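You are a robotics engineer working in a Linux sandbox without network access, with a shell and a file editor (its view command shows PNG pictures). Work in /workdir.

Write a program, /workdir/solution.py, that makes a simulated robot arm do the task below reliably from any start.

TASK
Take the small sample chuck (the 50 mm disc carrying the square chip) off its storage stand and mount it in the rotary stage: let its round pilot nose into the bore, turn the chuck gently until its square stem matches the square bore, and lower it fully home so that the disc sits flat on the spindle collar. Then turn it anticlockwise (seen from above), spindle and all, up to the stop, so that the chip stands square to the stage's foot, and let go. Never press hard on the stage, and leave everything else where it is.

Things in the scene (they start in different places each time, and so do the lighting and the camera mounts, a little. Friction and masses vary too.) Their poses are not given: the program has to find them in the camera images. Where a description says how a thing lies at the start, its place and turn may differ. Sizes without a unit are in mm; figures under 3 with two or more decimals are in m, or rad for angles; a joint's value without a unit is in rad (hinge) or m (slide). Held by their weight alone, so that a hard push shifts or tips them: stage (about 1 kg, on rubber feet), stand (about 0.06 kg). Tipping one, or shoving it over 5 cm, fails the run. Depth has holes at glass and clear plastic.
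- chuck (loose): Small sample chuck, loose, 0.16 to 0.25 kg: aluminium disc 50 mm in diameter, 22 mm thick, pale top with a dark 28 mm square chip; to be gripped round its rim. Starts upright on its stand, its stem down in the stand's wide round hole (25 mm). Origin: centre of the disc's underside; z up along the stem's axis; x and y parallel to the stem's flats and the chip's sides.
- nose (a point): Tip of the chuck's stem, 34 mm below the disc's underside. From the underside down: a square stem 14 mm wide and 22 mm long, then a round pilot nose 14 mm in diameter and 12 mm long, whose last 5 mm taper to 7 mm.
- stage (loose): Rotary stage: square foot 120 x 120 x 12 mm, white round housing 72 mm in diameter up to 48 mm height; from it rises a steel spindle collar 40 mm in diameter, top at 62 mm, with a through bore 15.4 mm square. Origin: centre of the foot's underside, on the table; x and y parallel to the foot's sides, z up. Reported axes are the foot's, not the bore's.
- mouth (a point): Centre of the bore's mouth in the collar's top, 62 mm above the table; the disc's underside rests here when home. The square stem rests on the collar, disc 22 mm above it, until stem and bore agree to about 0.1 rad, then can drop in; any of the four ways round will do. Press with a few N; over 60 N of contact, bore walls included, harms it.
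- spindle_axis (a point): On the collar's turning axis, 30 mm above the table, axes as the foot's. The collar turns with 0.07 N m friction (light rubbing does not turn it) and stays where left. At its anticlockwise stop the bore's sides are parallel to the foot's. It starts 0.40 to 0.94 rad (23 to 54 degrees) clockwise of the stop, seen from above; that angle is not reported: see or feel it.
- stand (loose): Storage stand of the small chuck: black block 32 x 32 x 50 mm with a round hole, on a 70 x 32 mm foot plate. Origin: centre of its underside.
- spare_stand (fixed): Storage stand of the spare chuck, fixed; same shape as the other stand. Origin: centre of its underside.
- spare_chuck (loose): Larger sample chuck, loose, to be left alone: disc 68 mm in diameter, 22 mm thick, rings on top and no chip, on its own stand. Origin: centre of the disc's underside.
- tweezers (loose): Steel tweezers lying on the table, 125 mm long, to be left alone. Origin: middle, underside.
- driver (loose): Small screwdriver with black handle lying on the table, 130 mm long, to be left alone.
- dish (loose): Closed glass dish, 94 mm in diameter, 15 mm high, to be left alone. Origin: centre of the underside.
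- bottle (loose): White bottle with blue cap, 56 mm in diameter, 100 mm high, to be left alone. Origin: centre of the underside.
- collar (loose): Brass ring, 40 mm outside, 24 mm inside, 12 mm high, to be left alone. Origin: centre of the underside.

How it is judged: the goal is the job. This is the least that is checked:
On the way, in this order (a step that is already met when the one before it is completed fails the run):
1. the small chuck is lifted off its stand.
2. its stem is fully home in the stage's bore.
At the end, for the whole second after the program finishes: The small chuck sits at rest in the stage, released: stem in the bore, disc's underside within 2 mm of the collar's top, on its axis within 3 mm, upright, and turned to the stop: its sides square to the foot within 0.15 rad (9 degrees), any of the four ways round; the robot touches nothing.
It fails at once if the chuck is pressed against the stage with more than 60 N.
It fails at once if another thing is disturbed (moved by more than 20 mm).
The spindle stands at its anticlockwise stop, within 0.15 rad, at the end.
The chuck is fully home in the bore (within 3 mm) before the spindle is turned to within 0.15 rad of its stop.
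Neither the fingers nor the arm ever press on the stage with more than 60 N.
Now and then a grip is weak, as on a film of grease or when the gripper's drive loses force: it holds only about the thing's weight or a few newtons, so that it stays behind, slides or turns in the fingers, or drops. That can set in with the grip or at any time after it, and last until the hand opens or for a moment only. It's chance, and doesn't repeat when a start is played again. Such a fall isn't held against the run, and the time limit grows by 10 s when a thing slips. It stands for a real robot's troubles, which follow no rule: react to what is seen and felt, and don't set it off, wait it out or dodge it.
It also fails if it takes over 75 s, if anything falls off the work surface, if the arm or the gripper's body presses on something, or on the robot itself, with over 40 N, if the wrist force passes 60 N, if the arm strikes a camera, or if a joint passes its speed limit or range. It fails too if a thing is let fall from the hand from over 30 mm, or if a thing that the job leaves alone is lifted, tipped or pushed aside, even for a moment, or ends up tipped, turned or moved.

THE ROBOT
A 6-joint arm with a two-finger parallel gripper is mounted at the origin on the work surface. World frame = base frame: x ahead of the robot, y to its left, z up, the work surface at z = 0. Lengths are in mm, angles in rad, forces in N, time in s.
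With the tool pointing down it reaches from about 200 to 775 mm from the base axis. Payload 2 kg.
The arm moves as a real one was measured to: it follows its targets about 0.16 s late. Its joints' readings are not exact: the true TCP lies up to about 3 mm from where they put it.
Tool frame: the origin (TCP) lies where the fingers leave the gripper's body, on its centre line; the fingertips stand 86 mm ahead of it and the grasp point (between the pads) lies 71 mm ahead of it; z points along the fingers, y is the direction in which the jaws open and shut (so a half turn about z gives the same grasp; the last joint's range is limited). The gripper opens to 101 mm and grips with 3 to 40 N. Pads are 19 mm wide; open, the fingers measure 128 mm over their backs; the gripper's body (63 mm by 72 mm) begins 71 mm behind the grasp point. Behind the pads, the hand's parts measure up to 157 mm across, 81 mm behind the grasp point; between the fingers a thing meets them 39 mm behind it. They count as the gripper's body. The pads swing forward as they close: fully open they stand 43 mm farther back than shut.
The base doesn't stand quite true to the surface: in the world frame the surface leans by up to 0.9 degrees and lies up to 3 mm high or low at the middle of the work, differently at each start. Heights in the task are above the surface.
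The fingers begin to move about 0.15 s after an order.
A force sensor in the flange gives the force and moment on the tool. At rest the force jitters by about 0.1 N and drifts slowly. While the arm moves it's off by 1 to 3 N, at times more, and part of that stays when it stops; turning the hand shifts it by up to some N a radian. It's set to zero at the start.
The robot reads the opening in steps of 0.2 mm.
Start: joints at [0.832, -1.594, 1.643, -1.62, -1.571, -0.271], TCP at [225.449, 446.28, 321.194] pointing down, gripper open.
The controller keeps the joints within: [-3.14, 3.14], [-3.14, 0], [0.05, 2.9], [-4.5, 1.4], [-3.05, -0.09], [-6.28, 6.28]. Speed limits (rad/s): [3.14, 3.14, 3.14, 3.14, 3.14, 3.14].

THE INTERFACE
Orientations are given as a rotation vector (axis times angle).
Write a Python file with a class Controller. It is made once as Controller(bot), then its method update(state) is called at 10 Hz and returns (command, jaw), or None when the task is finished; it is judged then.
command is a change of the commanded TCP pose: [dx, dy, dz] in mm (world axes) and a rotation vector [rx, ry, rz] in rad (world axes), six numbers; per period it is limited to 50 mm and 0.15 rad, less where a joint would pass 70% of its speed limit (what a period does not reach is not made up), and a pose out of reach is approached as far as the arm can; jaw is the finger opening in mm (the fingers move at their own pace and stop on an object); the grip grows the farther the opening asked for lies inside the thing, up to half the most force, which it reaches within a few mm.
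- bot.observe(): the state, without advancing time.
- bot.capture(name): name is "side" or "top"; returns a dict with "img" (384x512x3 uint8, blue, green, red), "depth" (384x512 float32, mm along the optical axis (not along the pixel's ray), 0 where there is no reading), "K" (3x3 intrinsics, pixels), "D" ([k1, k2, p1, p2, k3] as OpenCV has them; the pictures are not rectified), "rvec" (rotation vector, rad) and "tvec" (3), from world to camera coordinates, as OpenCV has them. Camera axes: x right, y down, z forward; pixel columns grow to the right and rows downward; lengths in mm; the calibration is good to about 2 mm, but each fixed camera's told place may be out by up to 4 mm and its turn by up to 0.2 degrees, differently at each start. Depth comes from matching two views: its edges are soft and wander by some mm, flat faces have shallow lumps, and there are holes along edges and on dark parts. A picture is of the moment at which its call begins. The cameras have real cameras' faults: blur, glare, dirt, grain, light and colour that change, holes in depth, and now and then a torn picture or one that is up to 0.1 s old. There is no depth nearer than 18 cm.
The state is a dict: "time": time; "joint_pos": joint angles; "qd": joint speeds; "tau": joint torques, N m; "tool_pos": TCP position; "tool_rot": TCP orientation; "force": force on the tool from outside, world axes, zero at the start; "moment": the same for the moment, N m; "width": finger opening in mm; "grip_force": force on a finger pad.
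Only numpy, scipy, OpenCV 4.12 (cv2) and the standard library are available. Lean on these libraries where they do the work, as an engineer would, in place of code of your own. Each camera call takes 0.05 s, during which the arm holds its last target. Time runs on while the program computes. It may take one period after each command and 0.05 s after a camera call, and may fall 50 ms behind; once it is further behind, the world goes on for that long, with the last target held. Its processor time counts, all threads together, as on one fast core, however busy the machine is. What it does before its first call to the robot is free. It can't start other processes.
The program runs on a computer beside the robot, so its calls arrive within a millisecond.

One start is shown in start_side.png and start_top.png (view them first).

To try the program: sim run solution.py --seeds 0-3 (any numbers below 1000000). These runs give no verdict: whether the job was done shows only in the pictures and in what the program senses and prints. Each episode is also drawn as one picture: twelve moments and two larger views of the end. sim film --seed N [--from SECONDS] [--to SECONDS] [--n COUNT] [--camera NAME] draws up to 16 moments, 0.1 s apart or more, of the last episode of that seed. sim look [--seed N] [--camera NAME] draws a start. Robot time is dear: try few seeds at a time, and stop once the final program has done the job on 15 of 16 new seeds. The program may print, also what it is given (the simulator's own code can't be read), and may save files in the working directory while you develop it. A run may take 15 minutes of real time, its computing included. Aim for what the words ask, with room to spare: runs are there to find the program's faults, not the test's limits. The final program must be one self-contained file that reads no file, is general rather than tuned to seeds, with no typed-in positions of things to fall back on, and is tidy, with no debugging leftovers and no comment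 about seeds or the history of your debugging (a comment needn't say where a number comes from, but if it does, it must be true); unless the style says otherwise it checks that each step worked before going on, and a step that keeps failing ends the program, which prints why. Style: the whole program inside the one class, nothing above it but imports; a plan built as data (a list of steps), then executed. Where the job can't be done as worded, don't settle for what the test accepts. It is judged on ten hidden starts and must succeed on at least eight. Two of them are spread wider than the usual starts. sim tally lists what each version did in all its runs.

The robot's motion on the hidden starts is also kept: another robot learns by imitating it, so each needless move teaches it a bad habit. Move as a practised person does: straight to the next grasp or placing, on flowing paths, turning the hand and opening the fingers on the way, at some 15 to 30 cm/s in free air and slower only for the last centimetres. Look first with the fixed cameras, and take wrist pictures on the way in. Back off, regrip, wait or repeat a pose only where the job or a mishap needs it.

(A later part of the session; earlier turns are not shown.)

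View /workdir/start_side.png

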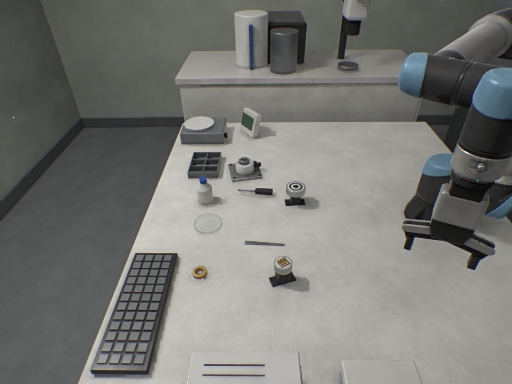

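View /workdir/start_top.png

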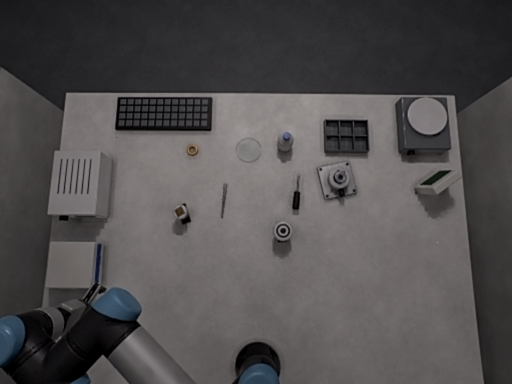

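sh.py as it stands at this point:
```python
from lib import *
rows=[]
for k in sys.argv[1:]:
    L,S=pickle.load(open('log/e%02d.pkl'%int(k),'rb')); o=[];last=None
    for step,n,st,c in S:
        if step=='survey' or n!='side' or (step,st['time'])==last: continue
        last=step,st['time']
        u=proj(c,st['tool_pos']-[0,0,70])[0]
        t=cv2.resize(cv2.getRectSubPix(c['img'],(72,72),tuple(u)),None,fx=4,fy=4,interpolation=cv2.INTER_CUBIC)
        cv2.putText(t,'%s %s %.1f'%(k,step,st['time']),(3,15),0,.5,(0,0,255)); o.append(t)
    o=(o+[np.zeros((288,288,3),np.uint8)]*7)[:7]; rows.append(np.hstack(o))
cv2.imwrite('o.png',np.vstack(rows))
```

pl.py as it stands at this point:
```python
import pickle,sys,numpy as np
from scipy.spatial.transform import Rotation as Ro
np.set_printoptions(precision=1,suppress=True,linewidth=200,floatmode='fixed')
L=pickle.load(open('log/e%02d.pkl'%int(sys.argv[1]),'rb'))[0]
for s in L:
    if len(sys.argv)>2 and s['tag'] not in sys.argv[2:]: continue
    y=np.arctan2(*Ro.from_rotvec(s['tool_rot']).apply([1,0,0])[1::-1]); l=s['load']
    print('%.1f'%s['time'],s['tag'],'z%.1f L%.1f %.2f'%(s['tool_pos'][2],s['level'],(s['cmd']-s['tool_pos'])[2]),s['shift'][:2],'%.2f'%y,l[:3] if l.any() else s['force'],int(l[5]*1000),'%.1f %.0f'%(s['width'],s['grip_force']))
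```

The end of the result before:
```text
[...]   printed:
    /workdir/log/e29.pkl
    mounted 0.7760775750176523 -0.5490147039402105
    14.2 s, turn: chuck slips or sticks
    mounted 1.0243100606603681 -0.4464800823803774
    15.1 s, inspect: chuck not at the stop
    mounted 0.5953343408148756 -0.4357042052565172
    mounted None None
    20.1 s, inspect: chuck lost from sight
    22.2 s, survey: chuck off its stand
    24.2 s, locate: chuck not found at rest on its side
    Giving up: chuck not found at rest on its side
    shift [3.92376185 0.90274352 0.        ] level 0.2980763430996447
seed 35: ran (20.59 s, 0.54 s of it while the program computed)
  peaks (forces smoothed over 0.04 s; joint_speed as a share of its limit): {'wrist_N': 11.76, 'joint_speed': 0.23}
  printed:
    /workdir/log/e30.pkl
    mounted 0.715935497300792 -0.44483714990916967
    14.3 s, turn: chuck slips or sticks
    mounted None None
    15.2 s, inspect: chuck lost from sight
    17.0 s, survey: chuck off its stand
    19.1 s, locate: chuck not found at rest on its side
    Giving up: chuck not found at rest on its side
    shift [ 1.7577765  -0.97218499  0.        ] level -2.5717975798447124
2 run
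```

```bash
cd /workdir; python3 sh.py 27 28 29 30; python3 pl.py 27 key seat | tail -75; echo; python3 pl.py 28 regrip key seat turn | tail -85; echo; python3 pl.py 30 turn release; python3 pl.py 26 enter key
```

View /workdir/o.png

```text
10.3 seat z149.4 L2.2 -2.54 [0.0 0.0] 1.55 [-0.0 -0.1  2.4] 7 50.0 0
10.4 seat z147.8 L1.6 -1.46 [0.0 0.0] 1.55 [ 0.0 -0.0  1.6] 8 50.0 0
10.5 seat z146.8 L1.0 -1.07 [0.0 0.0] 1.55 [-0.1  0.0  2.0] 8 50.0 0
10.6 seat z146.1 L0.4 -0.95 [0.0 0.0] 1.55 [-0.3 -0.0  1.6] 9 50.0 0
10.7 seat z145.4 L-0.2 -0.93 [0.0 0.0] 1.55 [-0.3 -0.1  1.6] 11 50.0 0
10.8 seat z144.8 L-0.8 -0.92 [0.0 0.0] 1.55 [-0.3 -0.1  2.2] -3 50.0 0
10.9 seat z144.2 L-1.4 -0.92 [0.0 0.0] 1.55 [-0.3 -0.1  1.7] 0 50.0 0
11.0 seat z143.6 L-2.0 -0.91 [0.0 0.0] 1.55 [-0.3 -0.1  1.6] -5 50.0 0
11.1 seat z143.0 L-2.6 -0.92 [0.0 0.0] 1.55 [-0.2 -0.0  1.8] 5 50.0 0
11.2 seat z142.4 L-3.2 -0.91 [0.0 0.0] 1.55 [-0.3 -0.0  2.4] 24 50.0 0
11.3 seat z141.8 L-3.8 -0.94 [0.0 0.0] 1.55 [-0.0 -0.1  2.7] -9 50.0 0
11.4 seat z141.4 L-4.4 -1.05 [0.0 0.0] 1.55 [-0.2 -0.2  4.3] 3 50.0 0
11.5 seat z141.0 L-4.0 -0.31 [0.0 0.0] 1.55 [-0.1 -0.4  5.2] 17 50.0 0
11.6 seat z141.0 L-4.1 -0.34 [0.0 0.0] 1.55 [-0.1 -0.4  5.3] 13 50.0 0
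11.7 seat z141.0 L-4.1 -0.39 [0.0 0.0] 1.55 [-0.1 -0.4  5.4] 7 50.0 0
11.8 seat z140.9 L-4.2 -0.42 [0.0 0.0] 1.55 [-0.2 -0.5  5.6] 32 50.0 0
11.9 seat z140.9 L-4.2 -0.45 [-0.0 -0.0] 1.55 [-0.1 -0.5  5.3] 25 50.0 0
12.0 seat z140.9 L-4.3 -0.47 [-0.0 -0.0] 1.55 [-0.2 -0.5  5.6] 30 50.0 0
12.1 seat z140.8 L-4.3 -0.47 [-0.0 -0.0] 1.55 [-0.1 -0.6  5.9] 11 50.0 0
12.3 seat z140.8 L-4.4 -0.46 [-0.0 -0.0] 1.55 [-0.2 -0.6  6.0] 8 50.0 0
12.4 seat z140.8 L-4.4 -0.48 [-0.0 -0.0] 1.55 [-0.2 -0.5  5.9] 9 50.0 0
12.5 seat z140.7 L-4.5 -0.50 [-0.0 -0.0] 1.55 [-0.1 -0.6  6.0] 22 50.0 0
12.6 seat z140.7 L-4.5 -0.51 [-0.0 -0.1] 1.55 [-0.1 -0.7  6.0] 12 50.0 0
12.7 seat z140.7 L-4.5 -0.52 [-0.0 -0.1] 1.55 [-0.1 -0.6  6.2] 19 50.0 0
12.8 seat z140.7 L-4.6 -0.53 [-0.0 -0.1] 1.55 [-0.0 -0.6  6.2] 7 50.0 0
15.3 key z167.4 L23.1 -0.22 [-0.0 -0.1] 1.55 [-0.6  0.1  4.9] -16 49.1 21
15.4 key z167.4 L23.1 -0.25 [-0.0 -0.1] 1.55 [-0.7  0.0  5.3] -7 49.1 21
15.5 key z167.4 L23.0 -0.27 [-0.1 -0.1] 1.53 [-0.5  0.0  5.5] 19 49.1 21
15.6 key z167.4 L23.0 -0.28 [-0.1 -0.1] 1.51 [-0.3 -0.1  4.8] 39 49.1 21
15.7 key z167.4 L23.0 -0.33 [-0.1 -0.1] 1.48 [-0.2 -0.1  4.7] 26 49.1 21
15.8 key z167.5 L23.0 -0.40 [-0.1 -0.1] 1.45 [ 0.2 -0.1  6.3] 17 49.1 21
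15.9 key z167.5 L23.0 -0.40 [-0.1 -0.1] 1.42 [ 0.4 -0.1  7.1] 32 49.1 21
16.0 key z167.5 L23.0 -0.40 [-0.1 -0.1] 1.39 [-0.1 -0.3  7.7] 10 49.1 21
16.1 key z167.6 L23.1 -0.45 [-0.1 -0.1] 1.36 [ 0.4 -0.6  7.2] 20 49.1 21
16.2 key z167.6 L23.1 -0.47 [-0.1 -0.1] 1.33 [ 0.6 -0.6  6.4] 33 49.1 21
16.3 key z167.7 L23.1 -0.48 [-0.0 -0.1] 1.32 [ 0.6 -0.5  7.3] 25 49.1 21
16.4 key z167.7 L23.1 -0.44 [-0.0 -0.2] 1.33 [ 0.3 -0.3  7.0] 9 49.1 21
16.5 key z167.7 L23.2 -0.41 [-0.0 -0.2] 1.35 [-0.2 -0.1  7.7] -10 49.1 21
16.6 key z167.7 L23.2 -0.36 [-0.0 -0.2] 1.38 [-0.5  0.0  7.1] -18 49.1 21
16.7 key z167.6 L23.2 -0.33 [-0.0 -0.2] 1.41 [-0.4 -0.0  5.3] -20 49.1 21
16.8 key z167.6 L23.2 -0.34 [-0.0 -0.2] 1.44 [-0.5  0.0  6.1] -37 49.1 21
16.9 key z167.6 L23.2 -0.29 [-0.0 -0.2] 1.47 [0.1 0.4 4.7] -11 49.1 21
17.0 key z167.5 L23.2 -0.27 [-0.0 -0.2] 1.50 [0.1 0.4 5.0] -15 49.1 21
17.1 key z167.5 L23.1 -0.24 [-0.0 -0.2] 1.53 [-0.4  0.4  4.6] -34 49.1 21
17.2 key z167.4 L23.1 -0.23 [-0.0 -0.1] 1.56 [-0.4  0.3  4.7] -18 49.1 21
17.3 key z167.4 L23.1 -0.24 [-0.0 -0.1] 1.59 [-0.4  0.3  4.0] 12 49.1 21
17.4 key z167.4 L23.0 -0.23 [-0.0 -0.1] 1.62 [-0.2  0.3  4.4] -18 49.1 21
17.5 key z167.3 L23.0 -0.21 [-0.0 -0.1] 1.65 [-0.0  0.1  4.3] -18 49.1 21
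17.6 key z167.2 L22.9 -0.14 [-0.0 -0.1] 1.68 [ 0.9 -0.3  2.8] 20 49.1 21
17.7 key z166.9 L22.2 -0.57 [ 0.0 -0.2] 1.70 [ 0.5 -0.6  2.1] 19 49.1 21
17.8 key z166.4 L21.5 -0.79 [ 0.1 -0.2] 1.72 [ 0.4 -0.6  1.6] 3 49.1 21
17.9 key z165.8 L20.8 -0.85 [ 0.1 -0.2] 1.72 [ 0.2 -0.8  0.9] -7 49.1 21
18.0 key z165.1 L20.1 -0.87 [ 0.1 -0.2] 1.72 [ 0.2 -0.7  0.7] -2 49.1 21
18.1 key z164.4 L19.4 -0.88 [ 0.1 -0.3] 1.72 [ 0.3 -0.7  1.2] -16 49.1 21
18.2 key z163.7 L18.7 -0.88 [ 0.1 -0.3] 1.72 [ 0.2 -0.6  1.2] -10 49.1 21
18.3 key z163.0 L18.0 -0.89 [ 0.1 -0.3] 1.72 [ 0.1 -0.5  1.0] -27 49.1 21
18.4 seat z162.2 L15.5 -2.54 [ 0.1 -0.3] 1.72 [-0.1 -0.4  1.5] 0 49.1 21
18.5 seat z160.4 L13.0 -3.29 [ 0.1 -0.3] 1.72 [-0.1 -0.4  1.8] 11 49.1 21
18.6 seat z158.2 L10.5 -3.53 [ 0.1 -0.3] 1.72 [-0.2 -0.1  2.5] -11 49.1 21
18.7 seat z155.8 L8.0 -3.62 [ 0.1 -0.3] 1.72 [-0.5 -0.0  2.3] 7 49.1 21
18.8 seat z153.3 L5.5 -3.68 [ 0.1 -0.3] 1.72 [-0.9  0.3  4.2] 10 49.1 21
18.9 seat z151.3 L8.5 1.31 [ 0.1 -0.3] 1.72 [-0.4  0.6  4.1] 31 49.1 21
19.0 seat z151.5 L8.5 1.02 [ 0.0 -0.3] 1.72 [ 0.8  0.8 -0.9] 46 49.1 21
19.1 seat z151.8 L6.0 -1.75 [ 0.1 -0.2] 1.72 [0.1 0.6 1.5] 35 49.1 21
19.2 seat z150.8 L3.5 -3.24 [ 0.1 -0.2] 1.72 [-1.7  0.3  4.3] 16 49.1 21
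19.3 seat z149.2 L6.0 0.98 [-0.0 -0.2] 1.72 [-1.1  0.7  4.3] 43 49.1 21
19.4 seat z149.3 L6.0 0.80 [-0.1 -0.1] 1.72 [ 1.2  1.2 -1.0] 45 49.1 21
19.5 seat z149.3 L3.5 -1.76 [-0.0 -0.0] 1.72 [0.6 0.7 1.3] 57 49.1 21
19.6 seat z148.5 L2.2 -2.18 [0.0 0.0] 1.72 [-1.4  0.1  4.6] 27 49.1 21
19.7 seat z147.3 L3.7 0.49 [-0.1  0.0] 1.72 [-1.0  0.1  4.0] 72 49.1 21
19.8 seat z147.4 L3.7 0.36 [-0.2  0.0] 1.72 [0.6 0.5 0.7] 69 49.1 21
19.9 seat z147.4 L2.3 -0.93 [-0.1  0.0] 1.72 [0.7 0.3 1.7] 53 49.1 21
20.0 seat z147.0 L1.7 -1.21 [-0.1  0.1] 1.72 [-1.0  0.0  4.7] 73 49.1 21
20.1 seat z146.6 L2.2 -0.25 [-0.2  0.1] 1.72 [-2.7 -0.1  8.1] 25 49.1 22
20.2 seat z146.6 L2.2 -0.28 [-0.4  0.1] 1.72 [-1.9 -0.1  6.9] 30 49.1 22

14.8 key z164.0 L21.3 -0.32 [-1.1  0.9] 1.53 [-0.0  0.3  4.6] 20 49.3 21
14.9 key z164.0 L21.3 -0.37 [-1.1  0.9] 1.51 [0.0 0.2 5.6] 13 49.3 21
15.0 key z164.0 L21.3 -0.36 [-1.1  0.9] 1.51 [-0.1  0.2  6.0] 7 49.3 21
15.1 key z164.0 L21.3 -0.35 [-1.1  0.9] 1.54 [-0.1 -0.0  6.0] 8 49.3 21
15.2 key z164.0 L21.3 -0.34 [-1.1  0.9] 1.56 [-0.2 -0.1  6.2] -8 49.3 21
15.3 key z164.0 L21.3 -0.32 [-1.1  0.9] 1.59 [-0.1 -0.2  6.2] 7 49.3 21
15.4 key z164.0 L21.3 -0.31 [-1.1  0.9] 1.62 [-0.1 -0.3  5.6] -7 49.3 21
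15.5 key z164.0 L21.3 -0.30 [-1.1  0.9] 1.65 [-0.0 -0.4  4.9] -8 49.3 21
15.6 key z163.9 L21.2 -0.31 [-1.1  0.9] 1.68 [-0.0 -0.4  5.0] -3 49.3 21
15.7 key z163.9 L21.2 -0.31 [-1.1  0.9] 1.71 [ 0.2 -0.5  4.7] 3 49.3 21
15.8 key z163.9 L21.2 -0.32 [-1.1  0.9] 1.74 [ 0.1 -0.5  4.4] 8 49.3 21
15.9 key z163.9 L21.1 -0.32 [-1.1  0.9] 1.77 [ 0.1 -0.5  4.5] -2 49.3 21
16.0 key z163.8 L21.1 -0.32 [-1.1  0.9] 1.80 [ 0.1 -0.5  5.5] -6 49.3 21
16.1 key z163.8 L21.1 -0.29 [-1.1  0.9] 1.83 [ 0.0 -0.6  4.1] -8 49.3 21
16.2 key z163.7 L21.1 -0.29 [-1.1  0.9] 1.86 [-0.1 -0.7  5.1] -10 49.3 21
16.3 key z163.4 L21.0 0.00 [-1.1  0.9] 1.89 [-1.1 -0.8  1.4] 0 49.3 21
16.4 key z163.2 L20.3 -0.49 [-1.1  0.8] 1.92 [-0.9 -0.7  0.8] 15 49.3 21
16.5 key z162.8 L19.6 -0.76 [-1.2  0.8] 1.93 [-0.8 -0.6  1.1] 0 49.3 21
16.6 key z162.2 L18.9 -0.85 [-1.3  0.7] 1.94 [-0.7 -0.5  1.2] 4 49.3 21
16.7 key z161.5 L18.2 -0.86 [-1.3  0.7] 1.94 [-0.6 -0.4  1.1] 13 49.3 21
16.8 seat z160.7 L15.7 -2.54 [-1.3  0.7] 1.94 [-0.4 -0.3  0.7] 0 49.3 21
16.9 seat z158.9 L13.2 -3.29 [-1.3  0.7] 1.94 [-0.4 -0.2  1.3] -8 49.3 21
17.0 seat z156.6 L10.7 -3.51 [-1.3  0.7] 1.94 [-0.3 -0.1  1.0] 4 49.3 21
17.1 seat z154.2 L8.2 -3.57 [-1.3  0.7] 1.94 [-0.3 -0.2  0.8] 17 49.3 21
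17.2 seat z151.7 L5.7 -3.58 [-1.3  0.7] 1.94 [-0.2 -0.2  0.6] 15 49.3 21
17.3 seat z149.2 L3.4 -3.47 [-1.3  0.7] 1.94 [-0.2 -0.1  0.7] -7 49.3 21
17.4 seat z146.9 L2.2 -2.32 [-1.3  0.7] 1.94 [-0.1 -0.1  1.4] 13 49.3 21
17.5 seat z145.2 L1.6 -1.27 [-1.3  0.7] 1.94 [-0.2 -0.1  1.4] 2 49.3 21
17.6 seat z144.3 L1.0 -0.89 [-1.3  0.7] 1.94 [-0.2 -0.1  1.2] 2 49.3 21
17.7 seat z143.5 L0.4 -0.77 [-1.3  0.7] 1.94 [-0.2 -0.1  0.8] 21 49.3 21
17.8 seat z142.9 L-0.2 -0.74 [-1.3  0.7] 1.94 [-0.2 -0.1  1.6] 17 49.3 21
17.9 seat z142.4 L-0.8 -0.80 [-1.3  0.7] 1.94 [-1.0  0.4  5.7] -17 49.3 21
18.0 seat z142.3 L-0.7 -0.56 [-1.4  0.7] 1.94 [-2.2  0.9  9.1] -25 49.3 21
18.2 turn z142.3 L-0.5 -0.39 [-1.6  0.8] 1.94 [-1.8  0.6  8.8] -30 49.3 21
18.3 turn z142.3 L-0.4 -0.29 [-1.7  0.9] 1.95 [-0.6  0.2  7.5] -18 49.3 21
18.4 turn z142.3 L-0.3 -0.20 [-1.8  0.9] 1.99 [-0.5  0.3  6.4] -46 49.3 21
18.5 turn z142.4 L-0.2 -0.14 [-1.8  0.9] 2.03 [-1.5 -0.5  5.9] -17 49.3 21
18.6 turn z142.4 L-0.1 -0.07 [-1.9  0.8] 2.09 [-3.7 -0.7  5.8] -38 49.3 21
18.7 turn z142.4 L-0.0 -0.02 [-2.3  0.8] 2.15 [-2.6 -1.1  3.7] -55 49.3 21
18.8 turn z142.4 L-0.0 -0.04 [-2.5  0.6] 2.19 [-0.9 -1.6  3.0] -53 49.3 21
18.9 turn z142.4 L-0.0 -0.04 [-2.6  0.5] 2.22 [ 0.8 -1.5  2.0] -68 49.3 21
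19.0 turn z142.4 L-0.0 -0.07 [-2.6  0.4] 2.25 [ 1.3 -1.1  2.1] -73 49.3 21
19.1 turn z142.4 L-0.1 -0.08 [-2.4  0.3] 2.27 [ 0.8 -0.5  2.1] -69 49.3 21
19.2 turn z142.4 L-0.1 -0.10 [-2.4  0.2] 2.28 [-0.1  0.0  3.1] -65 49.3 21
19.3 turn z142.4 L-0.1 -0.08 [-2.4  0.2] 2.30 [-0.7  0.3  3.3] -81 49.3 21
19.4 turn z142.4 L-0.1 -0.07 [-2.4  0.3] 2.32 [-0.9  0.4  3.4] -67 49.3 21
19.5 turn z142.4 L-0.1 -0.08 [-2.5  0.3] 2.33 [-0.8  0.2  4.1] -77 49.3 21
19.6 turn z142.4 L-0.0 -0.05 [-2.5  0.3] 2.35 [-0.6  0.0  2.9] -69 49.3 21
19.7 turn z142.4 L-0.0 -0.05 [-2.5  0.3] 2.37 [-0.4 -0.3  3.6] -50 49.3 21
19.8 turn z142.4 L-0.0 -0.04 [-2.5  0.3] 2.39 [-0.2 -0.4  3.1] -65 49.3 21
19.9 turn z142.4 L-0.0 -0.05 [-2.5  0.3] 2.40 [-0.2 -0.5  2.4] -70 49.3 21
20.0 turn z142.4 L-0.0 -0.05 [-2.5  0.3] 2.42 [-0.2 -0.6  3.2] -71 49.3 21
20.1 turn z142.4 L-0.0 -0.05 [-2.5  0.3] 2.44 [-0.4 -0.6  2.5] -59 49.3 21
20.2 turn z142.4 L-0.0 -0.06 [-2.6  0.3] 2.45 [-0.4 -0.8  2.1] -56 49.3 21
20.3 turn z142.4 L-0.1 -0.09 [-2.6  0.2] 2.47 [-0.6 -0.7  2.9] -62 49.3 21
20.4 turn z142.4 L-0.1 -0.09 [-2.6  0.2] 2.49 [-0.6 -0.7  3.5] -69 49.3 21
20.5 turn z142.4 L-0.1 -0.07 [-2.6  0.1] 2.50 [-0.6 -0.7  3.4] -77 49.3 21
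20.6 turn z142.4 L-0.0 -0.05 [-2.7  0.1] 2.52 [-0.6 -0.9  3.1] -63 49.3 21
20.7 turn z142.4 L-0.0 -0.06 [-2.7  0.0] 2.54 [-0.4 -0.9  3.4] -65 49.3 21
20.8 turn z142.4 L-0.0 -0.07 [-2.7 -0.0] 2.56 [-0.3 -0.9  2.8] -57 49.3 21
20.9 turn z142.4 L-0.0 -0.06 [-2.8 -0.1] 2.57 [-0.2 -0.7  2.6] -68 49.3 21
21.0 turn z142.4 L-0.0 -0.08 [-2.8 -0.1] 2.59 [-0.2 -0.7  3.4] -69 49.3 21
21.1 turn z142.4 L-0.0 -0.06 [-2.8 -0.1] 2.61 [-0.3 -0.6  3.0] -61 49.3 21
22.2 regrip z202.8 L0.0 0.14 [-2.8 -0.1] 2.63 [-0.1 -0.1  1.4] 0 74.1 0
22.3 regrip z202.6 L0.0 -4.79 [-2.8 -0.1] 2.63 [-0.0 -0.1  2.3] -14 74.1 0
22.4 regrip z199.1 L0.0 -12.48 [-2.8 -0.1] 2.63 [ 0.0 -0.0  3.0] -8 74.1 0
22.5 regrip z190.6 L0.0 -21.08 [-2.8 -0.1] 2.63 [-0.0 -0.0  4.7] 2 74.1 0
22.6 regrip z177.1 L0.0 -22.62 [-2.8 -0.1] 2.63 [-0.1  0.0  4.1] 20 74.1 0
22.7 regrip z162.6 L0.0 -17.18 [-2.8 -0.1] 2.63 [-0.0 -0.0  2.1] 3 74.1 0
22.8 regrip z151.5 L0.0 -9.07 [-2.8 -0.1] 2.63 [-0.0  0.0  2.8] 7 74.1 0
22.9 regrip z145.4 L0.0 -3.06 [-2.8 -0.1] 2.63 [-0.0 -0.0  1.8] 15 74.1 0
23.0 regrip z143.2 L0.0 -0.85 [-2.8 -0.1] 2.63 [-0.1 -0.1  0.2] -10 74.1 0
23.1 regrip z142.7 L0.0 -0.26 [-2.8 -0.1] 2.63 [ 0.0  0.0 -0.1] 7 68.9 0
23.2 regrip z142.5 L0.0 -0.08 [-2.8 -0.1] 2.63 [-0.0 -0.0 -0.2] 0 56.4 0
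23.3 regrip z142.7 L0.0 -0.27 [-2.8 -0.1] 2.63 [-0.1  0.5  2.4] -13 49.3 20
23.4 regrip z142.6 L0.0 -0.26 [-2.8 -0.1] 2.63 [-0.2  0.6  2.8] 9 49.3 20
23.5 seat z142.6 L-0.1 -0.31 [-2.8 -0.1] 2.63 [-0.2  0.6  4.9] -19 49.3 20
23.6 seat z142.6 L-0.1 -0.37 [-2.8 -0.1] 2.63 [-0.4  0.6  5.3] -2 49.3 20
23.8 turn z142.6 L-0.1 -0.30 [-2.8 -0.1] 2.63 [-0.3  0.5  5.5] -7 49.3 20
23.9 turn z142.6 L-0.0 -0.26 [-2.8 -0.1] 2.64 [0.1 0.2 5.3] -32 49.3 20
24.0 turn z142.6 L0.0 -0.21 [-2.8 -0.1] 2.66 [-0.1  0.7  4.9] -32 49.3 20
24.1 turn z142.6 L0.1 -0.16 [-2.8 -0.0] 2.67 [-0.2  0.8  5.5] -89 49.3 20
24.2 turn z142.7 L0.2 -0.12 [-2.8  0.0] 2.68 [0.0 0.7 4.9] -69 49.3 20
24.3 turn z142.7 L0.2 -0.08 [-2.8  0.0] 2.65 [-0.2  0.5  4.4] -14 49.3 20
24.4 turn z142.7 L0.2 -0.05 [-2.8  0.0] 2.60 [-0.3  0.4  4.0] -10 49.3 20

10.9 turn z143.1 L-0.1 -0.30 [-0.3 -0.5] 1.60 [-0.3  0.1  8.8] -5 49.3 21
11.0 turn z142.9 L0.1 0.07 [-0.3 -0.5] 1.61 [0.4 0.1 1.5] -16 50.0 0
11.1 turn z142.9 L-0.1 -0.18 [-0.3 -0.5] 1.64 [ 1.8 -0.6  2.7] -35 50.0 1
11.2 turn z143.0 L-0.1 -0.24 [-0.1 -0.6] 1.69 [ 3.4 -1.2  2.2] -59 50.0 1
11.3 turn z143.1 L-0.1 -0.35 [ 0.2 -0.7] 1.74 [ 4.8 -1.1  2.0] -52 50.0 2
11.4 turn z143.1 L-0.2 -0.34 [ 0.7 -0.8] 1.80 [ 3.8 -2.3  3.2] -101 50.0 1
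11.5 turn z142.9 L-0.2 -0.20 [ 1.1 -1.1] 1.86 [ 2.2 -0.8  1.3] -41 50.0 1
11.6 turn z142.8 L-0.4 -0.27 [ 1.3 -1.1] 1.92 [ 1.0 -0.4  1.3] -14 50.0 0
11.7 turn z142.6 L-0.6 -0.30 [ 1.4 -1.2] 1.98 [ 0.4 -0.0  2.1] -8 50.0 0
11.8 turn z142.4 L-0.6 -0.14 [ 1.4 -1.2] 2.04 [0.2 0.0 1.3] -20 50.0 0
11.9 turn z142.3 L-0.8 -0.24 [ 1.4 -1.2] 2.10 [0.4 0.3 2.0] -34 50.0 0
12.0 turn z142.2 L-0.8 -0.14 [ 1.4 -1.2] 2.14 [0.5 0.2 1.0] -36 50.0 0
12.1 turn z142.1 L-1.0 -0.26 [ 1.4 -1.2] 2.17 [0.6 0.1 1.3] -40 50.0 0
12.2 turn z142.0 L-1.2 -0.32 [ 1.4 -1.2] 2.19 [0.6 0.1 1.5] -23 50.0 0
12.3 turn z141.8 L-1.3 -0.19 [ 1.4 -1.1] 2.21 [0.7 0.2 1.9] -39 50.0 0
12.4 turn z141.7 L-1.3 -0.13 [ 1.4 -1.1] 2.22 [0.8 0.2 1.9] -34 50.0 0
12.5 turn z141.7 L-1.3 -0.09 [ 1.5 -1.1] 2.24 [0.7 0.4 2.5] -46 50.0 0
12.6 turn z141.6 L-1.3 -0.07 [ 1.5 -1.1] 2.26 [0.6 0.2 2.2] -50 50.0 0
12.7 turn z141.6 L-1.3 -0.06 [ 1.5 -1.1] 2.27 [0.5 0.3 2.4] -22 50.0 0
12.8 turn z141.6 L-1.4 -0.06 [ 1.5 -1.1] 2.29 [0.5 0.3 2.4] -38 50.0 0
12.9 turn z141.6 L-1.4 -0.05 [ 1.5 -1.1] 2.31 [0.6 0.2 2.8] -34 50.0 0
13.0 turn z141.6 L-1.4 -0.05 [ 1.6 -1.1] 2.33 [0.6 0.2 1.9] -30 50.0 0
13.1 turn z141.5 L-1.4 -0.06 [ 1.6 -1.1] 2.34 [0.5 0.3 1.6] -47 50.0 0
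13.2 turn z141.5 L-1.4 -0.07 [ 1.6 -1.1] 2.36 [0.6 0.3 2.0] -39 50.0 0
13.3 turn z141.5 L-1.5 -0.06 [ 1.6 -1.1] 2.38 [0.5 0.3 1.8] -37 50.0 0
13.4 turn z141.5 L-1.5 -0.08 [ 1.6 -1.1] 2.39 [0.6 0.2 0.8] -42 50.0 0
13.5 turn z141.4 L-1.7 -0.24 [ 1.6 -1.1] 2.41 [0.5 0.3 1.7] -48 50.0 0
13.6 turn z141.3 L-1.7 -0.16 [ 1.6 -1.1] 2.43 [0.6 0.3 1.5] -31 50.0 0
13.7 turn z141.2 L-1.9 -0.27 [ 1.6 -1.1] 2.44 [0.5 0.4 2.3] -52 50.0 0
13.8 turn z141.1 L-1.9 -0.15 [ 1.7 -1.0] 2.46 [0.6 0.4 2.0] -39 50.0 0
13.9 turn z141.0 L-2.0 -0.10 [ 1.7 -1.0] 2.48 [0.6 0.4 2.7] -31 50.0 0
14.0 turn z141.0 L-2.0 -0.06 [ 1.7 -1.0] 2.50 [0.6 0.4 1.4] -37 50.0 0
14.1 turn z140.9 L-2.2 -0.23 [ 1.7 -1.0] 2.51 [0.5 0.4 1.4] -40 50.0 0
14.2 turn z140.8 L-2.4 -0.30 [ 1.7 -1.0] 2.53 [0.4 0.5 0.7] -44 50.0 0
14.3 turn z140.6 L-2.6 -0.32 [ 1.8 -1.0] 2.55 [0.4 0.4 1.2] -51 50.0 0
14.4 release z140.5 L-2.6 -0.16 [ 1.8 -1.0] 2.56 [0.5 0.5 1.6] -55 50.0 0
14.5 release z140.4 L-2.6 -0.04 [ 1.8 -1.0] 2.57 [0.1 0.3 1.9] -24 55.0 0
14.6 release z140.3 L-2.6 -0.01 [ 1.8 -1.0] 2.57 [-0.0  0.3  2.2] -35 67.7 0
14.7 release z140.6 L-2.6 3.18 [ 1.8 -1.0] 2.57 [0.1 0.3 1.9] -34 73.9 0
14.8 release z143.2 L-2.6 10.98 [ 1.8 -1.0] 2.57 [0.1 0.3 0.6] -31 73.9 0
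14.9 release z150.8 L-2.6 20.70 [ 1.8 -1.0] 2.57 [0.2 0.2 0.1] -54 73.9 0
15.0 release z164.1 L-2.6 24.62 [ 1.8 -1.0] 2.57 [0.2 0.3 0.1] -56 73.9 0
15.1 release z179.7 L-2.6 19.40 [ 1.8 -1.0] 2.57 [0.2 0.3 1.9] -57 73.9 0
15.2 release z192.2 L-2.6 10.43 [ 1.8 -1.0] 2.57 [0.2 0.3 2.6] -36 74.1 0
6.3 enter z178.0 L36.2 -2.48 [0.0 0.0] 1.42 [ 0.1 -0.0 -1.3] 4 49.1 20
6.4 enter z176.1 L35.4 -1.41 [0.0 0.0] 1.42 [ 0.1 -0.1 -1.4] -23 49.1 20
6.5 enter z175.0 L34.6 -1.12 [0.0 0.0] 1.42 [ 0.1 -0.1 -0.7] -66 49.1 20
6.6 enter z174.2 L33.8 -1.04 [0.0 0.0] 1.42 [ 0.1 -0.1 -1.4] -50 49.1 20
6.7 enter z173.5 L33.0 -1.18 [0.0 0.0] 1.42 [-0.8 -0.4  3.2] -48 49.1 21
6.8 enter z173.1 L33.5 -0.27 [-0.2 -0.1] 1.42 [-1.8 -0.6  6.9] -51 49.1 21
6.9 enter z173.1 L33.5 -0.26 [-0.5 -0.2] 1.42 [-1.2 -0.5  5.5] -21 49.1 21
7.0 enter z173.2 L33.5 -0.35 [-0.7 -0.3] 1.42 [-0.0 -0.3  5.3] -23 49.1 21
7.1 enter z173.2 L33.5 -0.38 [-0.7 -0.3] 1.42 [ 0.8 -0.2  4.8] -41 49.1 21
7.2 enter z173.2 L33.5 -0.41 [-0.7 -0.3] 1.42 [ 1.0 -0.2  4.7] -60 49.1 21
7.3 enter z173.2 L33.4 -0.42 [-0.5 -0.3] 1.42 [ 0.9 -0.2  4.9] -46 49.1 21
7.4 enter z173.2 L33.4 -0.42 [-0.3 -0.4] 1.42 [ 0.3 -0.1  5.1] -62 49.1 21
7.5 enter z173.1 L33.4 -0.40 [-0.3 -0.4] 1.42 [-0.5 -0.0  5.7] -56 49.1 21
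7.6 enter z173.2 L36.4 0.23 [-0.5 -5.0] 1.42 [-0.5 -0.0  5.3] -35 49.1 21
7.7 enter z173.5 L36.4 1.59 [-0.5 -5.0] 1.42 [0.2 0.2 1.6] -44 49.1 21
7.8 enter z174.2 L36.4 1.49 [-0.5 -5.0] 1.42 [ 0.1 -0.0 -1.2] -57 49.1 20
7.9 enter z175.0 L36.4 0.70 [-0.5 -5.0] 1.42 [ 0.1  0.0 -0.8] -73 49.1 20
8.0 enter z175.4 L36.4 0.34 [-0.5 -5.0] 1.42 [ 0.0 -0.2 -0.6] -89 49.1 20
8.1 enter z175.4 L35.6 -0.50 [-0.5 -5.0] 1.42 [ 0.1 -0.1  0.3] -46 49.1 20
8.2 enter z175.0 L34.8 -0.87 [-0.5 -5.0] 1.42 [ 0.0 -0.1  0.3] -38 49.1 20
8.3 enter z174.3 L34.0 -0.96 [-0.5 -5.0] 1.42 [ 0.0 -0.1  0.1] -43 49.1 20
8.4 enter z173.5 L33.2 -0.99 [-0.5 -5.0] 1.42 [ 0.0 -0.2 -0.0] -44 49.1 20
8.5 enter z172.7 L32.4 -1.01 [-0.5 -5.0] 1.42 [-0.0 -0.1 -0.4] -31 49.1 20
8.6 enter z171.9 L31.6 -1.02 [-0.5 -5.0] 1.42 [ 0.2 -0.1 -0.2] -38 49.1 20
8.7 enter z171.2 L30.8 -1.09 [-0.5 -5.0] 1.42 [ 1.1 -0.4  0.4] -32 49.1 20
8.8 enter z170.5 L30.0 -1.22 [-0.5 -5.0] 1.42 [ 2.1 -0.8  1.3] -21 49.1 21
8.9 enter z169.9 L29.2 -1.35 [-0.3 -5.1] 1.42 [ 3.0 -1.1  1.5] -15 49.1 21
9.0 enter z169.2 L28.4 -1.48 [ 0.0 -5.2] 1.42 [ 3.7 -1.2  2.8] -19 49.1 21
9.1 enter z168.4 L27.2 -1.85 [ 0.4 -5.3] 1.42 [ 5.2 -1.4 -0.0] -15 49.1 21
9.2 enter z167.2 L26.0 -1.91 [ 0.9 -5.4] 1.42 [ 4.5 -1.5  1.3] -25 49.1 21
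9.3 enter z166.0 L24.8 -1.87 [ 1.4 -5.6] 1.42 [ 3.1 -1.1  0.2] -13 49.1 21
9.4 key z164.7 L24.1 -1.30 [ 2.0 -5.8] 1.42 [ 1.5 -0.5 -0.6] -18 49.1 20
9.5 key z163.7 L23.4 -0.97 [ 2.1 -5.8] 1.42 [ 0.1 -0.0 -0.6] -19 49.1 20
9.6 key z162.9 L22.7 -0.88 [ 2.1 -5.8] 1.42 [ 0.1 -0.0 -0.3] -9 49.1 20
9.7 key z162.2 L22.0 -0.87 [ 2.1 -5.8] 1.42 [ 0.0 -0.1  0.4] -17 49.1 21
9.8 key z161.7 L21.3 -1.09 [ 2.1 -5.8] 1.42 [-1.4 -0.4  5.7] -27 49.1 21
9.9 key z161.4 L21.8 -0.30 [ 2.0 -5.9] 1.42 [-2.2 -0.7  8.2] -25 49.1 21
10.0 key z161.4 L21.8 -0.29 [ 1.8 -5.9] 1.42 [-0.7 -0.2  6.8] -14 49.1 21
10.1 key z161.5 L21.9 -0.35 [ 1.7 -6.0] 1.40 [-0.1  0.0  7.2] -27 49.1 21
10.2 key z161.6 L21.9 -0.38 [ 1.7 -6.0] 1.37 [0.1 0.0 6.8] -23 49.1 21
10.3 key z161.6 L21.9 -0.40 [ 1.7 -6.0] 1.35 [ 0.0 -0.0  6.5] -2 49.1 21
10.4 key z161.6 L21.9 -0.41 [ 1.7 -6.0] 1.32 [-0.0 -0.1  6.1] -29 49.1 21
10.5 key z161.7 L21.9 -0.43 [ 1.7 -6.0] 1.29 [-0.1 -0.2  6.4] -16 49.1 21
10.6 key z161.7 L21.9 -0.45 [ 1.7 -6.0] 1.26 [-0.1 -0.1  6.5] -14 49.1 21
10.7 key z161.7 L21.9 -0.45 [ 1.7 -6.0] 1.23 [-0.1 -0.1  5.9] -7 49.1 21
10.8 key z161.7 L21.9 -0.47 [ 1.7 -6.0] 1.20 [-0.0 -0.2  6.5] -26 49.1 21
10.9 key z161.7 L21.9 -0.45 [ 1.7 -6.0] 1.17 [-0.0 -0.2  6.3] -37 49.1 21
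11.0 key z161.7 L22.0 -0.47 [ 1.7 -6.0] 1.18 [-0.0 -0.2  6.0] -52 49.1 21
11.1 key z161.7 L22.0 -0.45 [ 1.7 -6.0] 1.20 [ 0.2 -0.1  5.6] -47 49.1 21
11.2 key z161.7 L21.9 -0.47 [ 1.7 -6.0] 1.23 [ 0.2 -0.0  6.0] -21 49.1 21
11.3 key z161.7 L21.9 -0.46 [ 1.7 -6.0] 1.26 [ 0.2 -0.0  6.2] -42 49.1 21
11.4 key z161.7 L21.9 -0.43 [ 1.7 -6.0] 1.29 [0.2 0.0 6.8] -18 49.1 21
11.5 key z161.7 L22.0 -0.41 [ 1.7 -6.0] 1.32 [0.2 0.1 6.0] -32 49.1 21
11.6 key z161.7 L22.0 -0.40 [ 1.7 -6.0] 1.35 [0.3 0.0 5.9] -43 49.1 21
11.7 key z161.7 L22.0 -0.38 [ 1.7 -6.0] 1.38 [0.3 0.0 5.7] -43 49.1 21
11.8 key z161.6 L22.0 -0.36 [ 1.7 -6.0] 1.41 [0.4 0.1 5.5] -40 49.1 21
11.9 key z161.6 L21.9 -0.34 [ 1.7 -6.0] 1.44 [0.5 0.0 3.6] -14 49.1 21
12.0 key z161.6 L21.9 -0.35 [ 1.7 -6.0] 1.47 [0.5 0.1 3.6] -32 49.1 21
12.1 key z161.5 L21.8 -0.34 [ 1.7 -6.0] 1.49 [0.4 0.2 3.8] -5 49.1 21
12.2 key z161.4 L21.8 -0.30 [ 1.7 -6.0] 1.51 [0.2 0.5 3.6] -25 49.1 21
12.3 key z161.3 L21.7 -0.31 [ 1.7 -5.9] 1.51 [0.9 0.2 2.9] -21 49.1 21
12.4 key z161.2 L21.0 -0.86 [ 1.8 -5.9] 1.53 [1.1 0.2 2.4] 0 49.1 21
12.5 key z160.5 L20.3 -0.91 [ 1.9 -5.9] 1.54 [ 1.2 -0.6  0.2] 48 49.1 21
12.6 key z159.9 L19.6 -0.99 [ 2.0 -6.0] 1.54 [ 0.8 -0.7  0.4] 22 49.1 21
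12.7 key z159.2 L18.9 -1.02 [ 2.0 -6.0] 1.54 [ 0.5 -0.7  1.1] 12 49.1 21
12.8 key z158.6 L18.2 -1.04 [ 2.0 -6.0] 1.54 [ 0.2 -0.8  1.6] 22 49.1 21
```

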